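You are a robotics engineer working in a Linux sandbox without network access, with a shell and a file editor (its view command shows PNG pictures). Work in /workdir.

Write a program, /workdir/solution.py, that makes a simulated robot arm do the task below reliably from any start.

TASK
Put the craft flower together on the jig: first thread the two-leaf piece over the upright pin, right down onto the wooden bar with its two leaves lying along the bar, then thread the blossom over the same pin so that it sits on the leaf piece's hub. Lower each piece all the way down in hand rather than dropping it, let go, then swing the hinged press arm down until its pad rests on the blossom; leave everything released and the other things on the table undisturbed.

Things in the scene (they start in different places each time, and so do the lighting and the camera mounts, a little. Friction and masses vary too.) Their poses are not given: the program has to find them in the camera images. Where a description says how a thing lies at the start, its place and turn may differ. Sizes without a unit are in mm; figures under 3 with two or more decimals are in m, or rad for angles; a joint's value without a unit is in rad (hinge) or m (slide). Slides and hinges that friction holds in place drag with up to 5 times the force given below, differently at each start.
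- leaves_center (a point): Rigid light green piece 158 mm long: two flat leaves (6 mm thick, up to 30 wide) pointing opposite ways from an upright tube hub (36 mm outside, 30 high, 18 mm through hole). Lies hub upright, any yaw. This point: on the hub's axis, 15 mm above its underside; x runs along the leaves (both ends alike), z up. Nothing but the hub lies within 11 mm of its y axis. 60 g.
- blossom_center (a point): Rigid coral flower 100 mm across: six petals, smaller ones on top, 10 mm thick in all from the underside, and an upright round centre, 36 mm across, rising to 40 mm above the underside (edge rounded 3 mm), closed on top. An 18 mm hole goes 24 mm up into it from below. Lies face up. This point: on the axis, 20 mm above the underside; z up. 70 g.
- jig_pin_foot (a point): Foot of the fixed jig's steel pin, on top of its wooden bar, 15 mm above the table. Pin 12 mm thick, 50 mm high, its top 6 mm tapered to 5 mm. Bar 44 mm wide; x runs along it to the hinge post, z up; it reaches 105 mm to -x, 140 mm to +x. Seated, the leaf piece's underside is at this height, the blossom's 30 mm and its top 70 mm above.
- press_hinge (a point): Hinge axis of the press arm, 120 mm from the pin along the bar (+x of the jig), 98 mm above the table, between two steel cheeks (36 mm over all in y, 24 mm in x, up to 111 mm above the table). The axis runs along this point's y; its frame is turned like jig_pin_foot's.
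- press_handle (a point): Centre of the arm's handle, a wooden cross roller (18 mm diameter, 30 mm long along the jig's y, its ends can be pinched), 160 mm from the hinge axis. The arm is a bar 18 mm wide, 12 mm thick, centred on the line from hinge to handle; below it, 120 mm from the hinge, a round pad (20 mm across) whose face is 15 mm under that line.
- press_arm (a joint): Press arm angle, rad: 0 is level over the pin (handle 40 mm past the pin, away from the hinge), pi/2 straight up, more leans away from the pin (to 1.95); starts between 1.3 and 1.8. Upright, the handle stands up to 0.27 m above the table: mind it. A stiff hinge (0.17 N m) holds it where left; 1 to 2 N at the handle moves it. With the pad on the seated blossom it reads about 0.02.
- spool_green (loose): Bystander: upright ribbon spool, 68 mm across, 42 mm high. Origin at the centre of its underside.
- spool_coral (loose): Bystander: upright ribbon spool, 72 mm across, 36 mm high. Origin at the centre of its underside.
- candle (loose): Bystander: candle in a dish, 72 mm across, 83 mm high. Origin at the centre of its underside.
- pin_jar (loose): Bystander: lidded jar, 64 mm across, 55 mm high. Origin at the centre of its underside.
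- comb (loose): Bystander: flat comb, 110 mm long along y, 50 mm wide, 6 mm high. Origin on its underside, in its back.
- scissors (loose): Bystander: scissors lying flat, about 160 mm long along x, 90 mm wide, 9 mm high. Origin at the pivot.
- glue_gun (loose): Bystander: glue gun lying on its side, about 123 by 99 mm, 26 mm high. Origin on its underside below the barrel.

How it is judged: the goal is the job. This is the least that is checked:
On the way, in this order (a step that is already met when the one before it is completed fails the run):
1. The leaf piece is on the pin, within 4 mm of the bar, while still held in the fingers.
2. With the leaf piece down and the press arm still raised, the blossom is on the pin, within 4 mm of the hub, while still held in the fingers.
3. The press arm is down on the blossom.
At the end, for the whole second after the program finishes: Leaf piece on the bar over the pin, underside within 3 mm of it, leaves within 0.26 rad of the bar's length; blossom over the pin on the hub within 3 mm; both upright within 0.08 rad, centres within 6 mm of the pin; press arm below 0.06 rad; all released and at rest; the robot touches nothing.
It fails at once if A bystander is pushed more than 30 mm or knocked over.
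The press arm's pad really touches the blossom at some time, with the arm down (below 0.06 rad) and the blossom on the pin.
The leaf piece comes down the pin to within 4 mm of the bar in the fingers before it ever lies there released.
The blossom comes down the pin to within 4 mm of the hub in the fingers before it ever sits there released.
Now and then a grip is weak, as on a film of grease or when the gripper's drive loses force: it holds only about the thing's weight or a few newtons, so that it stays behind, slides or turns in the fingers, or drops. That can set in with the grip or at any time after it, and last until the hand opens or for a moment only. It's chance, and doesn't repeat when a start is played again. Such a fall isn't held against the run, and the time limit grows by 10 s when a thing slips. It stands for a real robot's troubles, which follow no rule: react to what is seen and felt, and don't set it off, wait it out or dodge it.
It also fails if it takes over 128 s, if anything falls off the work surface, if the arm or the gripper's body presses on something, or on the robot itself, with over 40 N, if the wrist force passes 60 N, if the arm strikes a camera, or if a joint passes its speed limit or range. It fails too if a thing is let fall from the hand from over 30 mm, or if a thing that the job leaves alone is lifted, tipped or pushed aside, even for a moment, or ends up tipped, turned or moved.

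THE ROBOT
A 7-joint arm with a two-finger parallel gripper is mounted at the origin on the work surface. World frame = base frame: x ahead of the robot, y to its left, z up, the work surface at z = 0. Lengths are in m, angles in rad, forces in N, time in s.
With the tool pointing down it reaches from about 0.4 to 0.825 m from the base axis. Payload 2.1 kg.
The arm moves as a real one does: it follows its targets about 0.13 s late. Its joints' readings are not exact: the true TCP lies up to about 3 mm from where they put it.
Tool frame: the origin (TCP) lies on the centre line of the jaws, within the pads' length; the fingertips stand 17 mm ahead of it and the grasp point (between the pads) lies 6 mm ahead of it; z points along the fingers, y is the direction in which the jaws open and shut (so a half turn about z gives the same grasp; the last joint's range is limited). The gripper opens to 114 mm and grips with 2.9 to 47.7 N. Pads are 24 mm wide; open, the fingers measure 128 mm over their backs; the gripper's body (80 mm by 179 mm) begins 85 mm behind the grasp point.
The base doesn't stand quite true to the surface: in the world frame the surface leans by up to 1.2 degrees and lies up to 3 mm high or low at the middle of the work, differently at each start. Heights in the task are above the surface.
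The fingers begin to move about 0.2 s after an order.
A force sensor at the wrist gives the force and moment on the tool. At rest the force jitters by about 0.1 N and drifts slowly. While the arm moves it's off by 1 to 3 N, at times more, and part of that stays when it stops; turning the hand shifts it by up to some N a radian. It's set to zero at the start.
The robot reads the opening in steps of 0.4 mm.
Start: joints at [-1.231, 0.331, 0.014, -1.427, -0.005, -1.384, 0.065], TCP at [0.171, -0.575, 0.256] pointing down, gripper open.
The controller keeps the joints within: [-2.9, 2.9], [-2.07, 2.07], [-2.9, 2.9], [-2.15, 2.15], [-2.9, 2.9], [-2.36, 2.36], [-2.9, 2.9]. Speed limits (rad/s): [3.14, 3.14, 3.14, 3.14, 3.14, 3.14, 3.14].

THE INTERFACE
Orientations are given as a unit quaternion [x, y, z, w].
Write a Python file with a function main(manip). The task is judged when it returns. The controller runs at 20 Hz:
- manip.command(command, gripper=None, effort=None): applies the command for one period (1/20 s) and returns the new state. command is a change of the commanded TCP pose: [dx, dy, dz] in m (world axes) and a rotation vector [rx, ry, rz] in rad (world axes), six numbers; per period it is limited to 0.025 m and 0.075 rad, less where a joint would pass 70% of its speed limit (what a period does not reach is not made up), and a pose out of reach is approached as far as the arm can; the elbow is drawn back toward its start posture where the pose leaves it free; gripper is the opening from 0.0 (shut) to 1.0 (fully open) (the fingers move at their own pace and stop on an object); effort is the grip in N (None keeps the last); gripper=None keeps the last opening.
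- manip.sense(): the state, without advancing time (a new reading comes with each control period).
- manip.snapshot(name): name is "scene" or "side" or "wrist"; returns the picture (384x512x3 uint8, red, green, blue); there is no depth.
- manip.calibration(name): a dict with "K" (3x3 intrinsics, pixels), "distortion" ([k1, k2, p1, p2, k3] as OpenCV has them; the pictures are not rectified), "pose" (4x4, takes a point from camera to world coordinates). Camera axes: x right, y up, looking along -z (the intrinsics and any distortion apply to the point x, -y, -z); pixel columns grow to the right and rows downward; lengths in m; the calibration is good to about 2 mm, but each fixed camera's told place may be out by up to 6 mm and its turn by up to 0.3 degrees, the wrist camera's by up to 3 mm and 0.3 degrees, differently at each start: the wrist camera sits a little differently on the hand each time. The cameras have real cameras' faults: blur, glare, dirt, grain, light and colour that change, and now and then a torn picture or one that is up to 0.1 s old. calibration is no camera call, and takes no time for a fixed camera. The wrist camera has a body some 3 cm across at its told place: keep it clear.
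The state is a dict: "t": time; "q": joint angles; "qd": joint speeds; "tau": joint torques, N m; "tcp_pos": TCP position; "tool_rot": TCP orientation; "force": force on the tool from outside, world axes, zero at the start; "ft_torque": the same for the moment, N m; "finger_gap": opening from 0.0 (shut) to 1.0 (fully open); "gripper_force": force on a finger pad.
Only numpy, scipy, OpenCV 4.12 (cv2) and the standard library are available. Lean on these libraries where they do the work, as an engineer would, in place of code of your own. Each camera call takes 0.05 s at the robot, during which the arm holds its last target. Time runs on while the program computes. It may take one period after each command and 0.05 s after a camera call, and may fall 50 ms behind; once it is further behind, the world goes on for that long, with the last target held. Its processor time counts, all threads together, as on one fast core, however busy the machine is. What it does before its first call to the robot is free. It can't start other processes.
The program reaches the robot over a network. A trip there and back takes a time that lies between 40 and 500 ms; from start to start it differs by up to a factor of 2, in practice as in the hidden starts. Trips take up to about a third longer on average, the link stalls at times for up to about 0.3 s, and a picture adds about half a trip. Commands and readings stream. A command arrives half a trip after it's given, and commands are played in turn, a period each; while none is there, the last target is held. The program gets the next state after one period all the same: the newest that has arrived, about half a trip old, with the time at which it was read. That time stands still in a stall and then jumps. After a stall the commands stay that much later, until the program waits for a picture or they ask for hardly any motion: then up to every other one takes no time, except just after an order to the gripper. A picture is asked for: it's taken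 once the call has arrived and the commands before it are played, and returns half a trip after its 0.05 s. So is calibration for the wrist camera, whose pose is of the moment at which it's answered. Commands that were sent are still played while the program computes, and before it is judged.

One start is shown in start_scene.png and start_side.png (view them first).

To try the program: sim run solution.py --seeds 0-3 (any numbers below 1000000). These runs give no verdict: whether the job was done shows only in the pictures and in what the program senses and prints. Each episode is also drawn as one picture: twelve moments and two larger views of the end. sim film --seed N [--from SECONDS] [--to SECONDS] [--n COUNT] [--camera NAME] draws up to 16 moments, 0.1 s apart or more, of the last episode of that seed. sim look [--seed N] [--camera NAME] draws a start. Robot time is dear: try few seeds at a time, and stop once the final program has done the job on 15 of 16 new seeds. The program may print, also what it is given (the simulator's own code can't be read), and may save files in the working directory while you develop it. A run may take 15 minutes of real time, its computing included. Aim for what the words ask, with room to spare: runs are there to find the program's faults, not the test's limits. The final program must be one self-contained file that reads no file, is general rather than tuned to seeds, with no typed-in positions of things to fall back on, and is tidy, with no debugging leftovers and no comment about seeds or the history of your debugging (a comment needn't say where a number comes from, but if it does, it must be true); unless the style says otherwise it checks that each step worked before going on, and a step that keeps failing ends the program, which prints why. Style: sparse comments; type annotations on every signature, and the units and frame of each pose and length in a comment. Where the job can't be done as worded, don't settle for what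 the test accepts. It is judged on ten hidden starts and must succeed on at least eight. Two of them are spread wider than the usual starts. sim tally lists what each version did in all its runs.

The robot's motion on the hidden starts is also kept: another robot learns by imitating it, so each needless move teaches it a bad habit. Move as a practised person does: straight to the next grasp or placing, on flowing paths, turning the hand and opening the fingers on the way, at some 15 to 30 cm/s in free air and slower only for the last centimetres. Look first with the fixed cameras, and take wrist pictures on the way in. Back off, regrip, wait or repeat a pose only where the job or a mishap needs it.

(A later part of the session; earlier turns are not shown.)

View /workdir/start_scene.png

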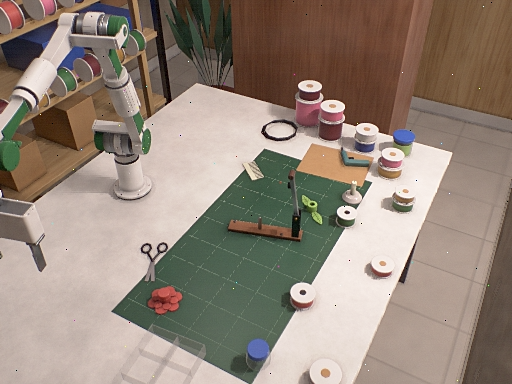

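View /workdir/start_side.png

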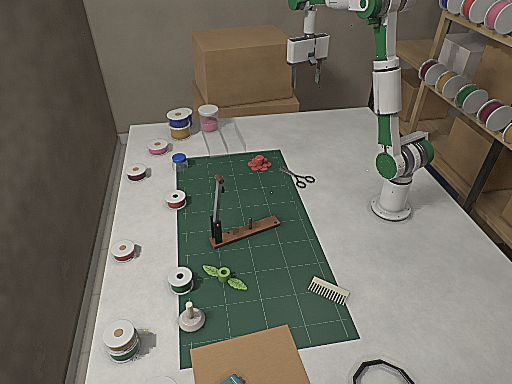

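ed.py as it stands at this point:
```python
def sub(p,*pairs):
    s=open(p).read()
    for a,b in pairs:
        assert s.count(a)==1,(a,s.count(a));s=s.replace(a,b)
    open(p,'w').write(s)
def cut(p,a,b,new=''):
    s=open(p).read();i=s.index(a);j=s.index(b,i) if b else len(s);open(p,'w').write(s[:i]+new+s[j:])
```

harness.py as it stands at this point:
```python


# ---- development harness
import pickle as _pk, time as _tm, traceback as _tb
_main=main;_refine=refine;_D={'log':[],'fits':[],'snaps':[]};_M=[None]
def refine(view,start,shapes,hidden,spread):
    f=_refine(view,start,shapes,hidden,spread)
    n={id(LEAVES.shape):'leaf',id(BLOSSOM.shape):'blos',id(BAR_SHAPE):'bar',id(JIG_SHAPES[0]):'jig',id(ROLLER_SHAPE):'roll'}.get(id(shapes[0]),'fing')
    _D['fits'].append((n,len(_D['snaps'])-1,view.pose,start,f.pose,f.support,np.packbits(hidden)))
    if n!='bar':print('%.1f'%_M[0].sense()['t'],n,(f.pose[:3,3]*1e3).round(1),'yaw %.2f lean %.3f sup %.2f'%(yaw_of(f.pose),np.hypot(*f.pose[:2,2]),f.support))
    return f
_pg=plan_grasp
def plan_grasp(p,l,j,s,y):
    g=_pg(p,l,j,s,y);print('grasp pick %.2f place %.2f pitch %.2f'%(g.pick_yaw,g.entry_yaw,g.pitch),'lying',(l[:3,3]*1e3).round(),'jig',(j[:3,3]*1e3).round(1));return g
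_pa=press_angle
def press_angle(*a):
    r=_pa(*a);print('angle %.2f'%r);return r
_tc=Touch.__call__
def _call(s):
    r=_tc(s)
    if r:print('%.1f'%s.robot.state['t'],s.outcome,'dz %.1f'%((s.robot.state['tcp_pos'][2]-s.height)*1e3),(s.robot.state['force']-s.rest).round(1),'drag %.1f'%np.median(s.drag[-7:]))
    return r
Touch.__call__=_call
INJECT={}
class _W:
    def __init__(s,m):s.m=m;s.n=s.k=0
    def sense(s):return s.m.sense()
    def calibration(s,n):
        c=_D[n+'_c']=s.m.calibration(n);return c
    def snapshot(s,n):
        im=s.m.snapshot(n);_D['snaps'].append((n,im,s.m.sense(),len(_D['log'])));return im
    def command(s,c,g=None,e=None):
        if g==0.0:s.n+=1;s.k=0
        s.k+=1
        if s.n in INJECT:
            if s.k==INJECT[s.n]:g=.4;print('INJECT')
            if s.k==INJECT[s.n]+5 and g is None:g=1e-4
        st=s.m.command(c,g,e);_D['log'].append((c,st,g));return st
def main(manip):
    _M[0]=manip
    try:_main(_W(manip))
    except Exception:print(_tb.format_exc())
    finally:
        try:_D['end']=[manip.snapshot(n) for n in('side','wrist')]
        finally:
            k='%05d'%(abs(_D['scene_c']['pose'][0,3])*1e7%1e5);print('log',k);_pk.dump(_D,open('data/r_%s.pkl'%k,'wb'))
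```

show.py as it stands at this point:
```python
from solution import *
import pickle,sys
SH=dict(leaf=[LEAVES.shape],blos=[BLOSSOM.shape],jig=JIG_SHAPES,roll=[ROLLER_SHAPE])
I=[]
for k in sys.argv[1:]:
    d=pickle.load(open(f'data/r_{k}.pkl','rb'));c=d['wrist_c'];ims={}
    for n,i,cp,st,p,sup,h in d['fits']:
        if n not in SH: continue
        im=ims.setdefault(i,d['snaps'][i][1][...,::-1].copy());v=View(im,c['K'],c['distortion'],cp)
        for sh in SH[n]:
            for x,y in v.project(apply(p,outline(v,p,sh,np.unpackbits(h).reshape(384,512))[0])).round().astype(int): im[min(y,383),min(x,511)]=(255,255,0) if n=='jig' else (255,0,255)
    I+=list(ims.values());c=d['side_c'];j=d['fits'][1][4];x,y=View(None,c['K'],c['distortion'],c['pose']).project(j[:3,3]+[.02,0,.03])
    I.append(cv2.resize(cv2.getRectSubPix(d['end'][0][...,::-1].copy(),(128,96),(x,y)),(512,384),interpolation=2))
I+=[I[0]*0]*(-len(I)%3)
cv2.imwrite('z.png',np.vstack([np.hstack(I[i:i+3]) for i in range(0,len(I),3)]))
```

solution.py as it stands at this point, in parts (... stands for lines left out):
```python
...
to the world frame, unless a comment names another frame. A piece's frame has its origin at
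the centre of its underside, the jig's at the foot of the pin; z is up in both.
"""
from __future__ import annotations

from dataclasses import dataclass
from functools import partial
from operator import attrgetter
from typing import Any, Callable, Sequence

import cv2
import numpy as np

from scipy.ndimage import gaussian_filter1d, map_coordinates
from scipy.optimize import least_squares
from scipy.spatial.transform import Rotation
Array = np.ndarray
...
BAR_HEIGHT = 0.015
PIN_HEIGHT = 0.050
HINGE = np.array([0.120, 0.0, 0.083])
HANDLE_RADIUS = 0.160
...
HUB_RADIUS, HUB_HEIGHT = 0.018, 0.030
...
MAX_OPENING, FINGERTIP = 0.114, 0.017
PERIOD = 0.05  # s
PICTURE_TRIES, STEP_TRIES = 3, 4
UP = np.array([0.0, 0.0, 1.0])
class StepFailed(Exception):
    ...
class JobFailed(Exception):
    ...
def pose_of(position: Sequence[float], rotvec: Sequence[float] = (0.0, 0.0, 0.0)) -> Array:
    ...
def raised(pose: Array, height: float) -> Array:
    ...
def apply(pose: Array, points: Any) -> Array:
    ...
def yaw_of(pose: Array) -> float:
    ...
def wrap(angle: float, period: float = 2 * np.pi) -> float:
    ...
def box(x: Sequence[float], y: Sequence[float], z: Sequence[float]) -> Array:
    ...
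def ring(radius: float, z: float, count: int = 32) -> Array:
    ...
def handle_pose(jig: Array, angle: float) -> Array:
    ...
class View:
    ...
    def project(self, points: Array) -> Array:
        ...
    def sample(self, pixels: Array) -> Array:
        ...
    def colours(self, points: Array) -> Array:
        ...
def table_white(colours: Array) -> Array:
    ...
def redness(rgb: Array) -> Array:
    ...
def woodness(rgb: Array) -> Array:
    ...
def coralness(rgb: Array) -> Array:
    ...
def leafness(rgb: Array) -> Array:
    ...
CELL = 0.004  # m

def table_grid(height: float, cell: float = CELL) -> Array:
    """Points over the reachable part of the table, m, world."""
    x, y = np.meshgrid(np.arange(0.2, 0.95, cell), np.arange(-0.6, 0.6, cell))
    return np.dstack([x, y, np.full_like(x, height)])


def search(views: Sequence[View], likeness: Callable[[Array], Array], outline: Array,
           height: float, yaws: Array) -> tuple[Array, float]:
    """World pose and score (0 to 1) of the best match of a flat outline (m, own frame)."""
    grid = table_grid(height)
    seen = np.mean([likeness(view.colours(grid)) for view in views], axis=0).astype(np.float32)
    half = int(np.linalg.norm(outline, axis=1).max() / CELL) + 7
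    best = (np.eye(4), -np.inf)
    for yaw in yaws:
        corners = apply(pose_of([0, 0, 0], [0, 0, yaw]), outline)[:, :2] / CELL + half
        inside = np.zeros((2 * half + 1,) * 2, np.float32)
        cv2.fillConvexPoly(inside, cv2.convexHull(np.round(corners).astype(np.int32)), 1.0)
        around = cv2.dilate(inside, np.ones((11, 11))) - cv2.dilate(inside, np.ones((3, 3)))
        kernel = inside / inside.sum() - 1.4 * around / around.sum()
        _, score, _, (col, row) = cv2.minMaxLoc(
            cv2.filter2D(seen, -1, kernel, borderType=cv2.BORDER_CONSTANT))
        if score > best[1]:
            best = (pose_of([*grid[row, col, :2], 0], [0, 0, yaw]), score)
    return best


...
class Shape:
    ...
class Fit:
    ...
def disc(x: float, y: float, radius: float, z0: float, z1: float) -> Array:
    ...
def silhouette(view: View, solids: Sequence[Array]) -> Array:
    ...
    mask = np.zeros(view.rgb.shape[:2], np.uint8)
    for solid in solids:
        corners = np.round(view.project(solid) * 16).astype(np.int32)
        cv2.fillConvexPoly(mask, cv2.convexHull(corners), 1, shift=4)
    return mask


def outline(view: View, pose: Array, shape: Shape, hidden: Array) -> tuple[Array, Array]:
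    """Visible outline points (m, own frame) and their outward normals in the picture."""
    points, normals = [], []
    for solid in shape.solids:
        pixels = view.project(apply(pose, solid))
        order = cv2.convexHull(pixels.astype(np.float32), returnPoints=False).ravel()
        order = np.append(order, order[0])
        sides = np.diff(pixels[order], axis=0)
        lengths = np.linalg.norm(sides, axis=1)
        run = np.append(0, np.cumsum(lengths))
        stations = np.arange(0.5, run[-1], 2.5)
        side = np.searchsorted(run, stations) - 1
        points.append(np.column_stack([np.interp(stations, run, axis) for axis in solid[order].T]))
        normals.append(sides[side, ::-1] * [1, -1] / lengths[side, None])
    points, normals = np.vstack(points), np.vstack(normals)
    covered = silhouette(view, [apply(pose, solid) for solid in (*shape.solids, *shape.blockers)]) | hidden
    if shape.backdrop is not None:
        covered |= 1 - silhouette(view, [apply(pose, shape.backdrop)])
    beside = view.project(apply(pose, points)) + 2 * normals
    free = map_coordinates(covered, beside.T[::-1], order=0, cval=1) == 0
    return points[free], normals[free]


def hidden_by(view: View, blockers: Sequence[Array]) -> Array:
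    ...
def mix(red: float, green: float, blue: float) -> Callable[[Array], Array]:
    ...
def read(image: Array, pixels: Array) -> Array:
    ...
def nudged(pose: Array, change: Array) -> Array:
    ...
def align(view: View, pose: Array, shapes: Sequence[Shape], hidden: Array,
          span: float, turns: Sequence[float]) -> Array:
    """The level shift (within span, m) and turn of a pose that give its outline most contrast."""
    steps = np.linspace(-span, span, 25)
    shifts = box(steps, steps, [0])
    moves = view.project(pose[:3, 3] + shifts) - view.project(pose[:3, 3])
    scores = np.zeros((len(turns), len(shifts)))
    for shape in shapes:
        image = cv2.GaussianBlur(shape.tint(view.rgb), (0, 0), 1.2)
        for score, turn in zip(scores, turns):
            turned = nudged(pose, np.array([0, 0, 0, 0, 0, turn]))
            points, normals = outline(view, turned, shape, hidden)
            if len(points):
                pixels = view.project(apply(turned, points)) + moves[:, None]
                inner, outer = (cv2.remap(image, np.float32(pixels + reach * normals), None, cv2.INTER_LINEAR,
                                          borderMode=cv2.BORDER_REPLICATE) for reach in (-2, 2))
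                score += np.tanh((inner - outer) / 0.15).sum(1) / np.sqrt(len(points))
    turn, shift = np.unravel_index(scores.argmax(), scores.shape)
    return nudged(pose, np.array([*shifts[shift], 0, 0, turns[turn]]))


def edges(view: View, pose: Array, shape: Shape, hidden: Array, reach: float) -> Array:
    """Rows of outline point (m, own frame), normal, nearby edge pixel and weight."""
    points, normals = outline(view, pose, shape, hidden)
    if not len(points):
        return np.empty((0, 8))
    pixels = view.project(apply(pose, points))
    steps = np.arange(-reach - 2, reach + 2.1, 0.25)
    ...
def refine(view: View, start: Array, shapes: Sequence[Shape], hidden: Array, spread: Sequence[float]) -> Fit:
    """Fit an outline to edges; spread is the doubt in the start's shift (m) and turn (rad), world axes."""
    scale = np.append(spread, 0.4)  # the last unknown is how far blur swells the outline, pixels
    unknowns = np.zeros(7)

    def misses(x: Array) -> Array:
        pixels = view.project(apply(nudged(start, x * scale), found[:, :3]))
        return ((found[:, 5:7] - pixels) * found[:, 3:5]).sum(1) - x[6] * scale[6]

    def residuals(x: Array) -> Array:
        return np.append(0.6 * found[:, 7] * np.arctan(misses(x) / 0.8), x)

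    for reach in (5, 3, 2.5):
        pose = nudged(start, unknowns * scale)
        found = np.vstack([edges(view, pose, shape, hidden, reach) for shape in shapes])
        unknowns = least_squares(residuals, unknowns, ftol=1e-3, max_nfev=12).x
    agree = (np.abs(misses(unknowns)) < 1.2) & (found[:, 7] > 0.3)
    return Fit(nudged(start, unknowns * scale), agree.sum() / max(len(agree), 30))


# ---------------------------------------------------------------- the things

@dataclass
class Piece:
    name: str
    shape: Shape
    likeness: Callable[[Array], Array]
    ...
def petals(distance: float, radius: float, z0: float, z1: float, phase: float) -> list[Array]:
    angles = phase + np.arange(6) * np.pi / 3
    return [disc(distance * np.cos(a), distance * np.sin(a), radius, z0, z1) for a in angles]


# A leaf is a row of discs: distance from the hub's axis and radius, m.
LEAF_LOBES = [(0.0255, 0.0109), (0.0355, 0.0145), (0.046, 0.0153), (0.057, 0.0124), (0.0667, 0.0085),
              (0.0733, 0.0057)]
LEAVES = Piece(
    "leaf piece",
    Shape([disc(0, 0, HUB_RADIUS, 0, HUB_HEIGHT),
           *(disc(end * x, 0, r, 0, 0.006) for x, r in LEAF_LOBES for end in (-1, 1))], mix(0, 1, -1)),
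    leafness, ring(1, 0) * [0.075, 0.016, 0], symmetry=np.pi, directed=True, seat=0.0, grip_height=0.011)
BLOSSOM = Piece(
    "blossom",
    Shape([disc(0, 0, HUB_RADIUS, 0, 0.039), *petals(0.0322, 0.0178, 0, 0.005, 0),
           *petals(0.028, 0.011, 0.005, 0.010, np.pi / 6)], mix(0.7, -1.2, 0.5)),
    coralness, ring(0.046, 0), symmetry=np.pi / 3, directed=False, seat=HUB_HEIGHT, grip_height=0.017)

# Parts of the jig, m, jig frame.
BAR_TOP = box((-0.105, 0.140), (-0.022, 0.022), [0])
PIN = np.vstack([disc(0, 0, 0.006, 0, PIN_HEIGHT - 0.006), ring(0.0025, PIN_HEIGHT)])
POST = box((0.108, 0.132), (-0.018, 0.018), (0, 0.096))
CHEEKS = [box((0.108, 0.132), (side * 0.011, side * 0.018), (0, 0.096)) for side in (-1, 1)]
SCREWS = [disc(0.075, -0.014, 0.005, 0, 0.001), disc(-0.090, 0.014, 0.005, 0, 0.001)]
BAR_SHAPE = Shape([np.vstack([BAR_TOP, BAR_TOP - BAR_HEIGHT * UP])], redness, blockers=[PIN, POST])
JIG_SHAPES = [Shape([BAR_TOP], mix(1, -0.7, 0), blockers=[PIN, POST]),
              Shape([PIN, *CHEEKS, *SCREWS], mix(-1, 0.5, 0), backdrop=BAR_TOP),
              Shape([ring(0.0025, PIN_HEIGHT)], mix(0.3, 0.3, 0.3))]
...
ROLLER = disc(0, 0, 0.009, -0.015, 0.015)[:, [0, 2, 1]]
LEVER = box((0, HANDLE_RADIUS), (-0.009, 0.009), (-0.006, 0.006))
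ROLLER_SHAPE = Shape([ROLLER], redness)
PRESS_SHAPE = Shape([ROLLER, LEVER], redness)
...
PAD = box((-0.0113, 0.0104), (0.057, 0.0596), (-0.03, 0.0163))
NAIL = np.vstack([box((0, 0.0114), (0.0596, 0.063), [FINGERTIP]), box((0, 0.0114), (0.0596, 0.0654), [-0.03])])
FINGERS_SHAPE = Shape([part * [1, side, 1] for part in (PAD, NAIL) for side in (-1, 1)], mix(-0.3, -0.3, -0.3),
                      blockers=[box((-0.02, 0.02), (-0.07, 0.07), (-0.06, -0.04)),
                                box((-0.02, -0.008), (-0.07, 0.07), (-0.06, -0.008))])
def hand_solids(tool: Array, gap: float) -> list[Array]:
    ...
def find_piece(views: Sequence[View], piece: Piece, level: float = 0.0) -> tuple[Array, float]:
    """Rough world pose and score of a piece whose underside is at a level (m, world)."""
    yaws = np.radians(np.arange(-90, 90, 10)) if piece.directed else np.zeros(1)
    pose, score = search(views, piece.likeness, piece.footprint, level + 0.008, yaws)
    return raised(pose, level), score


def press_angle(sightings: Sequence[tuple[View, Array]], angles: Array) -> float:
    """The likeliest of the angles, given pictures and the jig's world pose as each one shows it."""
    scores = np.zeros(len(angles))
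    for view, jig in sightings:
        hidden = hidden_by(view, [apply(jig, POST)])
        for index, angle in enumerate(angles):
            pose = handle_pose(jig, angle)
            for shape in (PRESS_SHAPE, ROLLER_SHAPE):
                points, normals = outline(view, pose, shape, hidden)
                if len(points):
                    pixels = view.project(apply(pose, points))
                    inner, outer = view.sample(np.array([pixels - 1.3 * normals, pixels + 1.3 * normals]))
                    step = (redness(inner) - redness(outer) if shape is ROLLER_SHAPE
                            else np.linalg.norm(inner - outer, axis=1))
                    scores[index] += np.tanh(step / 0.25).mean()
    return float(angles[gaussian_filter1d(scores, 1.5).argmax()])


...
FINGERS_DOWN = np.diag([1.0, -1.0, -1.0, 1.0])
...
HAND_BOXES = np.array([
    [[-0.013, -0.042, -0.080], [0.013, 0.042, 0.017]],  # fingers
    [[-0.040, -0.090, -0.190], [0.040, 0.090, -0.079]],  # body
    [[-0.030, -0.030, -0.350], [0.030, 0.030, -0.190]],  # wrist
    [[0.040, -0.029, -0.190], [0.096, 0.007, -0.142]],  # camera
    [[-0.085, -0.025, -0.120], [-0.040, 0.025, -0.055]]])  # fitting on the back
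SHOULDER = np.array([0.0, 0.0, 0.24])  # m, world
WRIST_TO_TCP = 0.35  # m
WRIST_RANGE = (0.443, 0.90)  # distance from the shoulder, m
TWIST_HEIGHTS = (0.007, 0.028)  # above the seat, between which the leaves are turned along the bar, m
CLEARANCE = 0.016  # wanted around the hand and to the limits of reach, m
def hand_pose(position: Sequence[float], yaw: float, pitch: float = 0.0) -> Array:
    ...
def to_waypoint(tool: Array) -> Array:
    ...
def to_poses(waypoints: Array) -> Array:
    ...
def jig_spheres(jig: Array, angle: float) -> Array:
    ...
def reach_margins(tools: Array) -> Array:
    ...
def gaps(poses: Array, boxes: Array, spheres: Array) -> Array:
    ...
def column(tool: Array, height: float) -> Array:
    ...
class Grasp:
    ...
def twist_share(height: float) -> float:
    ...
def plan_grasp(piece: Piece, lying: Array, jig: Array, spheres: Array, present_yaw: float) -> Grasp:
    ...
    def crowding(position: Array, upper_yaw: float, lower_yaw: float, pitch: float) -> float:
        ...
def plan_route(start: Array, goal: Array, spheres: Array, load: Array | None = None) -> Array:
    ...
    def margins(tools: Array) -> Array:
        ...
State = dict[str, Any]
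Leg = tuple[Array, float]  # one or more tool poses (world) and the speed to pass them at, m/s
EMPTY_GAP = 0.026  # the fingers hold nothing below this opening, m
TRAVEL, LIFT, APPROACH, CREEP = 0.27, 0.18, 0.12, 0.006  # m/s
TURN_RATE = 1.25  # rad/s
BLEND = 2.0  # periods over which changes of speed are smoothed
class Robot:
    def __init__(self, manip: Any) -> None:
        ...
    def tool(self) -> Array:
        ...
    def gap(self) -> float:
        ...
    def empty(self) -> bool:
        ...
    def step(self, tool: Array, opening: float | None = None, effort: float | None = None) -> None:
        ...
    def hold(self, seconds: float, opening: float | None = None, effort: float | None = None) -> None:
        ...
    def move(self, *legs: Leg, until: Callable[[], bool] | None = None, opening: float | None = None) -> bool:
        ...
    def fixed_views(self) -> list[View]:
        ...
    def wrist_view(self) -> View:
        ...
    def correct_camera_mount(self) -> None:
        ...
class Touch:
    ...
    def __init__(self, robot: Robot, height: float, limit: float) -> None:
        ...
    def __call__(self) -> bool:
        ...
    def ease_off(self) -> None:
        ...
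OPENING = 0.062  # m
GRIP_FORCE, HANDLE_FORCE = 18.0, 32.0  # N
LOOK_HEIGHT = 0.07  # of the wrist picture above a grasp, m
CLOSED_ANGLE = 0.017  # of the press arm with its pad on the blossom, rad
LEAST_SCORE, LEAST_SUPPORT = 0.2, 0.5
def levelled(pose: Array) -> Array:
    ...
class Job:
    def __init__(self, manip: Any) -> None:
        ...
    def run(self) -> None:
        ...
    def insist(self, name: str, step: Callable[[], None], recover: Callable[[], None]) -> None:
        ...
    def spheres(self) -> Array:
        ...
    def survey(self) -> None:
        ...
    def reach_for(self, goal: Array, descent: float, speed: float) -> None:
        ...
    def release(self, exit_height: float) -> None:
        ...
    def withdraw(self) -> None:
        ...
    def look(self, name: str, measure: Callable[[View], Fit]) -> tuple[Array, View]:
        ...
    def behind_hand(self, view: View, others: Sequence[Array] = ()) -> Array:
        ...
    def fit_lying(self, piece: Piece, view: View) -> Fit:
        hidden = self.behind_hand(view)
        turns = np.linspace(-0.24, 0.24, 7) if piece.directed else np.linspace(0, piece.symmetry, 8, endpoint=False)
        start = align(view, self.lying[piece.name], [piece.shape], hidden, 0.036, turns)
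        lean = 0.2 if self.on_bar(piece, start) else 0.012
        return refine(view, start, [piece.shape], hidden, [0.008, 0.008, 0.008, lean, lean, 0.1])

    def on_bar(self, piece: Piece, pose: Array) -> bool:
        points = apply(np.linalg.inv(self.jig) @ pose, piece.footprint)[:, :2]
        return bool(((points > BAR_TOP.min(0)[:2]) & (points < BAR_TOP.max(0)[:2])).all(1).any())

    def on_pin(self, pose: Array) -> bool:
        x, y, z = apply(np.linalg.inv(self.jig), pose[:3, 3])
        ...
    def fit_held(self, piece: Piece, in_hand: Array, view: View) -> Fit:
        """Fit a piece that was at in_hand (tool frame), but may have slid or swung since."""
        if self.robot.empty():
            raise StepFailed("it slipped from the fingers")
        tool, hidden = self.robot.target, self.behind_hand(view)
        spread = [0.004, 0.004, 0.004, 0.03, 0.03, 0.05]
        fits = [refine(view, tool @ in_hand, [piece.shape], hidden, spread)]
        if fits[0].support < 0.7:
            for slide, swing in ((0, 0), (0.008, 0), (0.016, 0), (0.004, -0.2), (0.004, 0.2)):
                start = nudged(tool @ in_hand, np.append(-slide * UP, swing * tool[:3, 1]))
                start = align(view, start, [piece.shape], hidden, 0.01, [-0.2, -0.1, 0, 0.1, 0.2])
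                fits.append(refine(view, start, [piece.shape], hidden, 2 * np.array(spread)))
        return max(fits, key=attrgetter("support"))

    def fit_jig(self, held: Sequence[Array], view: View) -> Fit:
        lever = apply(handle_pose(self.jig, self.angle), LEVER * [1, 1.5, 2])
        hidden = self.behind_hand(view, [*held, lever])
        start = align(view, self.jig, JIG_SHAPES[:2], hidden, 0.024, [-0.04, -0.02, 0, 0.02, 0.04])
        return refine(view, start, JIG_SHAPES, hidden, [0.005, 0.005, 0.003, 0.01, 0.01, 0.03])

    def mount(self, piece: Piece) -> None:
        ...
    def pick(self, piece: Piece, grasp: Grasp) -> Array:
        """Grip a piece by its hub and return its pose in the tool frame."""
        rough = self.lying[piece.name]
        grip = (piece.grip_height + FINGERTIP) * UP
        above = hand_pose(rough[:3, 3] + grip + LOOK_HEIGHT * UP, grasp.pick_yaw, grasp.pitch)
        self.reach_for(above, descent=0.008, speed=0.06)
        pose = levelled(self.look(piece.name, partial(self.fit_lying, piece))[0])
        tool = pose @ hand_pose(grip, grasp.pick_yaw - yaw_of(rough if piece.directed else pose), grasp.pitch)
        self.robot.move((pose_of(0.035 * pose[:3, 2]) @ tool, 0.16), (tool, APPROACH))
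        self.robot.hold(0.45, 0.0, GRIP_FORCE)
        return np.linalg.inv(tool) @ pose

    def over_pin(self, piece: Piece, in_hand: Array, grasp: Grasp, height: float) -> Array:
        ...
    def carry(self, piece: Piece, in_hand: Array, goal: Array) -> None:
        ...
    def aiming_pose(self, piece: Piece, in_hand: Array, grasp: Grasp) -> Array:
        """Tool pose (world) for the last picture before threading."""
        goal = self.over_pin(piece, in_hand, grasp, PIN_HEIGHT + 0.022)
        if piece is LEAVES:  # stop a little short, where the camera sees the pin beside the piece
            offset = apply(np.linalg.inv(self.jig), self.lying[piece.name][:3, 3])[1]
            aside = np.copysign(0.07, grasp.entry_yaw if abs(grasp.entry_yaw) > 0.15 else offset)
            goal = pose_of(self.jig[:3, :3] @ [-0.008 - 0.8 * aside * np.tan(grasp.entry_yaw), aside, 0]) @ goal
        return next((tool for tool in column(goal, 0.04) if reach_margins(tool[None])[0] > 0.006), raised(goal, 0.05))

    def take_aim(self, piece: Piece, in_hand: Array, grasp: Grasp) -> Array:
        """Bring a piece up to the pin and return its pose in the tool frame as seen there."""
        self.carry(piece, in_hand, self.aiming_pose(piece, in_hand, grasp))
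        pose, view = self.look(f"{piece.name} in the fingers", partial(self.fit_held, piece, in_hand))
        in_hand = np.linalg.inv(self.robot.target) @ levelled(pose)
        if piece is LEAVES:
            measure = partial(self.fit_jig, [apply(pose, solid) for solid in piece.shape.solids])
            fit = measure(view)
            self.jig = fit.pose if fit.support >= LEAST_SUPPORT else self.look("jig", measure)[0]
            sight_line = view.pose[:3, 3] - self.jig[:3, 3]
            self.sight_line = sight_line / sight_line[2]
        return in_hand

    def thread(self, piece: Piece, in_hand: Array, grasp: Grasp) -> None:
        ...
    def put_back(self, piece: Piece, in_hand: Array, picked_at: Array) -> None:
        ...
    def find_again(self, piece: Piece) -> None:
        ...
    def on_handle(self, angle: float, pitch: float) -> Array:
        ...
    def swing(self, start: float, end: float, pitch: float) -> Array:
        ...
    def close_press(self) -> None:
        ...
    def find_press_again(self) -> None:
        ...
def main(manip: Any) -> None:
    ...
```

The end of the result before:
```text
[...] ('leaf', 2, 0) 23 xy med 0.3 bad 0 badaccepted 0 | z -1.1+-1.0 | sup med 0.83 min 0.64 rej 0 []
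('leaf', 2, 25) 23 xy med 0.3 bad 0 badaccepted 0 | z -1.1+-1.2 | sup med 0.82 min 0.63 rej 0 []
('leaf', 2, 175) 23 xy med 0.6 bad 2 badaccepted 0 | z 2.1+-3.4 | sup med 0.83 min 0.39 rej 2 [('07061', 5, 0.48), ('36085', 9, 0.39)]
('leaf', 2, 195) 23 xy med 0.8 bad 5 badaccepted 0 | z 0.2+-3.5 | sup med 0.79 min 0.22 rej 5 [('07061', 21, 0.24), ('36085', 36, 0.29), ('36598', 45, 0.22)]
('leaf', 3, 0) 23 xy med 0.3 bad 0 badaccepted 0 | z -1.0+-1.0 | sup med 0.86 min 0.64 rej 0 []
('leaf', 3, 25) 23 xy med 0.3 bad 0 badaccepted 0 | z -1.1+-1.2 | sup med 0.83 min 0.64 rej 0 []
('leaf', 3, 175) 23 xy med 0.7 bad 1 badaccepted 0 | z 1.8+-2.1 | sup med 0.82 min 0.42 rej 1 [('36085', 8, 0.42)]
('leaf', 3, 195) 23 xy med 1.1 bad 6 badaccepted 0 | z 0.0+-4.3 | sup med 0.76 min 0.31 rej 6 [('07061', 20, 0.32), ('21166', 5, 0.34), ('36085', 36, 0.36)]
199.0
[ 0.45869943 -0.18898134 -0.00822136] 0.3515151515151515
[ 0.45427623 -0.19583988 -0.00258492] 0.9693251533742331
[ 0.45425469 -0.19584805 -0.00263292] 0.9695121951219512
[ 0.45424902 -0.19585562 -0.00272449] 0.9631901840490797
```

```bash
cd /workdir; python3 - <<'E'
from ed import *
p='src/d_models.py'
sub(p,('    shape: Shape\n','    solids: list[Array]  # m, own frame\n    tints: Sequence[Callable[[Array], Array]]  # for ordinary and for washed-out wrist pictures\n'),('    likeness: Callable[[Array], Array]\n','    likeness: Callable[[Array], Array]  # for the fixed cameras\n'),
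('def press_angle','''def fit_piece(view: View, piece: Piece, starts: Sequence[Array], hidden: Array, span: float, lean: float) -> Fit:
    """Fit a piece within a span (m) and a lean (rad) of one of the world poses."""
    turns = np.linspace(-0.32, 0.32, 9) if piece.directed else np.arange(-3, 4) * piece.symmetry / 7
    fits = []
    for start, tint in product(starts, piece.tints):
        shapes = [Shape(piece.solids, tint)]
        rough = align(view, start, shapes, hidden, span, turns)
        fits.append(refine(view, rough, shapes, hidden, [0.006, 0.006, 0.006, lean, lean, 0.1]))
        if fits[-1].support > 0.72:
            break
    return max(fits, key=attrgetter("support"))


def press_angle'''))
cut(p,'LEAVES = Piece','# Parts of the jig','''LEAVES = Piece(
    "leaf piece",
    [disc(0, 0, HUB_RADIUS, 0, HUB_HEIGHT),
     *(disc(end * x, 0, radius, 0, 0.006) for x, radius in LEAF_LOBES for end in (-1, 1))],
    [mix(0.3, 0.9, -0.8), mix(0.8, 0.2, -0.2)], leafness, ring(1, 0) * [0.075, 0.016, 0],
    symmetry=np.pi, directed=True, seat=0.0, grip_height=0.011)
BLOSSOM = Piece(
    "blossom",
    [disc(0, 0, HUB_RADIUS, 0, 0.039), *petals(0.0322, 0.0178, 0, 0.005, 0),
     *petals(0.028, 0.011, 0.005, 0.010, np.pi / 6)],
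    [mix(0.9, -1.2, 0.4), mix(0.3, -1, 0)], coralness, ring(0.046, 0),
    symmetry=np.pi / 3, directed=False, seat=HUB_HEIGHT, grip_height=0.017)

''')
p='src/f_job.py'
cut(p,'        hidden = self.behind_hand(view)\n','    def on_bar','''        rough = self.lying[piece.name]
        starts, lean = [rough], 0.012
        if self.on_bar(piece, rough):  # a fallen piece may lean on the bar
            starts += [rough @ pose_of([0, 0, 0], tilt) for tilt in ring(0.2, 0, 4)]
            lean = 0.1
        return fit_piece(view, piece, starts, self.behind_hand(view), 0.036, lean)

''')
cut(p,'        tool, hidden = self.robot.target','    def fit_jig','''        tool = self.robot.target
        starts = [nudged(tool @ in_hand, np.append(-slide * UP, swing * tool[:3, 1]))
                  for slide, swing in ((0, 0), (0.012, 0), (0.004, -0.2), (0.004, 0.2))]
        return fit_piece(view, piece, starts, self.behind_hand(view), 0.009, 0.03)

''')
sub(p,('piece.shape.solids','piece.solids'),('column(goal, 0.04)','column(goal, 0.06)'),('raised(goal, 0.05))','raised(goal, 0.07))'))
sub('src/c_fit.py',('steps = np.linspace(-span, span, 25)','steps = np.linspace(-span, span, 25 if span > 0.01 else 11)'))
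sub('src/a_head.py',('from operator','from itertools import product\nfrom operator'))
sub('harness.py',("id(LEAVES.shape):'leaf',id(BLOSSOM.shape):'blos',id(BAR_SHAPE):'bar',id(JIG_SHAPES[0]):'jig'","id(LEAVES.solids):'leaf',id(BLOSSOM.solids):'blos',id(BAR_SHAPE.solids):'bar',id(JIG_SHAPES[0].solids):'jig'"),("id(shapes[0])","id(shapes[0].solids)"),("INJECT[s.n]+5","INJECT[s.n]+8"))
sub('show.py',('[LEAVES.shape],blos=[BLOSSOM.shape]','[Shape(LEAVES.solids,0)],blos=[Shape(BLOSSOM.solids,0)]'),("        if n not in SH: continue","        if n not in SH or sup<max(f[5] for f in d['fits'] if f[:2]==(n,i)): continue"))
E
cat src/*.py > solution.py; cat solution.py harness.py > dev.py
cp dev.py slip.py; echo "INJECT={2:72,4:30}" >> slip.py; sim run slip.py --seeds 24 | tee out.txt
cp dev.py slip.py; echo "INJECT={1:41,2:68}" >> slip.py; sim run slip.py --seeds 10 | tee -a out.txt;  python3 show.py $(awk '/^ *log /{print $2}' out.txt); python3 -c "
import cv2;i=cv2.imread('z.png');cv2.imwrite('z.png',cv2.resize(i,None,fx=.7,fy=.7,interpolation=3))"
```

View /workdir/z.png

```text
seed 24: ran (68.68 s, 1.17 s of it while the program computed)
  peaks (forces smoothed over 0.04 s; joint_speed as a share of its limit): {'wrist_N': 26.26, 'joint_speed': 0.44}
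  printed:
    angle 1.34
    2.4 fing [ 175.9 -574.6  249.7] yaw -1.28 lean 0.008 sup 0.96
    grasp pick 0.79 place 0.60 pitch 0.10 lying [ 456. -200.    0.] jig [488.2 -86.8  15. ]
    5.7 leaf [ 453.7 -195.5   -2.6] yaw 0.03 lean 0.006 sup 0.96
    9.6 leaf [441.4 -17.9  86. ] yaw -0.19 lean 0.037 sup 0.83
    9.6 jig [486.4 -77.5  13.4] yaw 0.01 lean 0.002 sup 0.49
    10.4 jig [484.5 -72.6  23. ] yaw 0.01 lean 0.012 sup 0.58
    12.5 blocked dz 39.7 [-2.4  0.6 11.1] drag 0.5
    The leaf piece did not seat (blocked); lifting it to aim again.
    14.5 leaf [436.5  -3.5  93.1] yaw -0.18 lean 0.037 sup 0.79
    14.5 jig [484.7 -71.8  25. ] yaw 0.01 lean 0.016 sup 0.66
    16.7 blocked dz 34.2 [-2.3  1.5 14.2] drag 0.6
    The leaf piece did not seat (blocked); lifting it to aim again.
    18.7 leaf [437.1  -1.7  93.4] yaw -0.18 lean 0.036 sup 0.72
    18.7 jig [485.  -71.6  25.2] yaw 0.00 lean 0.022 sup 0.66
    21.1 blocked dz 30.1 [-0.3  0.4 20. ] drag 0.4
    The leaf piece did not seat (blocked); lifting it to aim again.
    23.2 leaf [432.3  -5.   92.3] yaw -0.14 lean 0.017 sup 0.66
    23.3 leaf [432.4  -5.6  89.9] yaw -0.14 lean 0.018 sup 0.66
    23.3 leaf [434.1  -4.4  82.2] yaw -0.19 lean 0.013 sup 0.70
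    23.3 leaf [433.9  -5.2  81.1] yaw -0.18 lean 0.022 sup 0.65
    23.3 leaf [434.2  -3.2  92.9] yaw -0.21 lean 0.190 sup 0.68
    23.3 leaf [434.   -3.7  91.7] yaw -0.21 lean 0.196 sup 0.66
    23.3 leaf [431.9  -6.6  90. ] yaw -0.08 lean 0.187 sup 0.56
    23.4 leaf [431.9  -7.   88.2] yaw -0.08 lean 0.184 sup 0.54
    23.4 jig [485.4 -71.7  25.1] yaw 0.00 lean 0.026 sup 0.68
    26.0 blocked dz 10.9 [ 1.4  2.1 10.9] drag 1.3
    The leaf piece did not seat (blocked); lifting it to aim again.
    Trouble mounting the leaf piece: it does not go down the pin. Trying again.
    grasp pick -0.79 place -0.70 pitch 0.10 lying [ 456. -204.    0.] jig [485.4 -71.7  25.1]
    34.6 leaf [ 452.3 -198.7   -2.5] yaw 0.07 lean 0.005 sup 0.91
    38.0 leaf [ 431.7 -139.4   96.6] yaw 0.09 lean 0.018 sup 0.67
    38.0 leaf [ 431.5 -139.4   95.8] yaw 0.09 lean 0.019 sup 0.65
    38.0 leaf [ 431.8 -139.2   95.4] yaw 0.08 lean 0.012 sup 0.67
    38.0 leaf [ 431.5 -139.2   94.6] yaw 0.09 lean 0.012 sup 0.64
    38.1 leaf [ 434.  -140.7   95.3] yaw 0.14 lean 0.206 sup 0.47
    38.1 leaf [ 431.8 -139.5   99.4] yaw 0.11 lean 0.184 sup 0.55
    38.1 leaf [ 431.3 -138.4   94.5] yaw 0.04 lean 0.193 sup 0.63
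    38.1 leaf [ 431.3 -137.9   92.5] yaw 0.04 lean 0.191 sup 0.50
    38.2 jig [484.9 -81.5  21.7] yaw 0.03 lean 0.026 sup 0.63
    INJECT
    41.1 landed dz 2.6 [-0.1  0.9  5.7] drag 0.5
    grasp pick 0.63 place 0.60 pitch 0.00 lying [464. 228.   0.] jig [484.9 -82.1  23.5]
    44.7 blos [463.6 237.    5.7] yaw 0.53 lean 0.007 sup 0.95
    49.0 blos [486.9 -78.7  94.8] yaw 0.53 lean 0.028 sup 0.79
    53.0 landed dz -9.3 [0.  1.2 4.6] drag 0.2
    INJECT
    58.4 slipped dz 4.7 [-0.6  0.2 -0.7] drag -0.4
    Trouble closing the press: the pad was not felt to land (slipped). Trying again.
    angle 0.56
    64.8 landed dz -4.4 [-5.7  4.4 11.8] drag 5.6
    The flower is assembled and the press is closed.
    log 22890
seed 24 drawn, picture: /workdir/pics/film_17_24.png
1 run
seed 10: ran (43.37 s, 0.76 s of it while the program computed)
  peaks (forces smoothed over 0.04 s; joint_speed as a share of its limit): {'wrist_N': 31.5, 'joint_speed': 0.39}
  printed:
    angle 1.68
    2.5 fing [ 173.6 -571.   249.1] yaw -1.28 lean 0.009 sup 1.00
    grasp pick 0.17 place 0.00 pitch 0.00 lying [ 592. -184.    0.] jig [555.9 -57.3  15. ]
    6.3 leaf [ 595.1 -187.2   -2.6] yaw 0.19 lean 0.008 sup 0.95
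    9.8 leaf [ 526.5 -124.6   84.5] yaw -0.24 lean 0.010 sup 0.78
    9.9 jig [554.4 -62.9  13.7] yaw -0.24 lean 0.008 sup 0.85
    INJECT
    11.2 slipped dz 58.7 [-0.1  0.1  0.1] drag -0.2
    Trouble mounting the leaf piece: it slipped from the fingers at the pin. Trying again.
    grasp pick -0.35 place 0.00 pitch 0.00 lying [ 532. -100.    0.] jig [554.4 -62.9  13.7]
    15.1 leaf [ 531.  -106.2   -1.8] yaw -0.25 lean 0.009 sup 0.87
    18.4 leaf [ 529.3 -130.1   77.8] yaw -0.22 lean 0.015 sup 0.79
    18.5 jig [555.2 -63.4  15.3] yaw -0.24 lean 0.019 sup 0.89
    INJECT
    21.4 landed dz 2.4 [-1.3  0.   6.1] drag 0.3
    grasp pick -0.24 place 0.00 pitch 0.00 lying [432. 268.   0.] jig [555.6 -63.9  16.9]
    24.8 blos [429.9 262.7   2.3] yaw 0.24 lean 0.003 sup 0.99
    29.2 blos [557.7 -63.3  89.5] yaw 0.25 lean 0.002 sup 0.87
    32.3 landed dz -4.2 [-0.7  0.4  5.1] drag 0.1
    39.3 landed dz -10.1 [-8.9  3.6 12.1] drag 6.8
    The flower is assembled and the press is closed.
    log 11527
seed 10 drawn, picture: /workdir/pics/film_18_10.png
1 run
```

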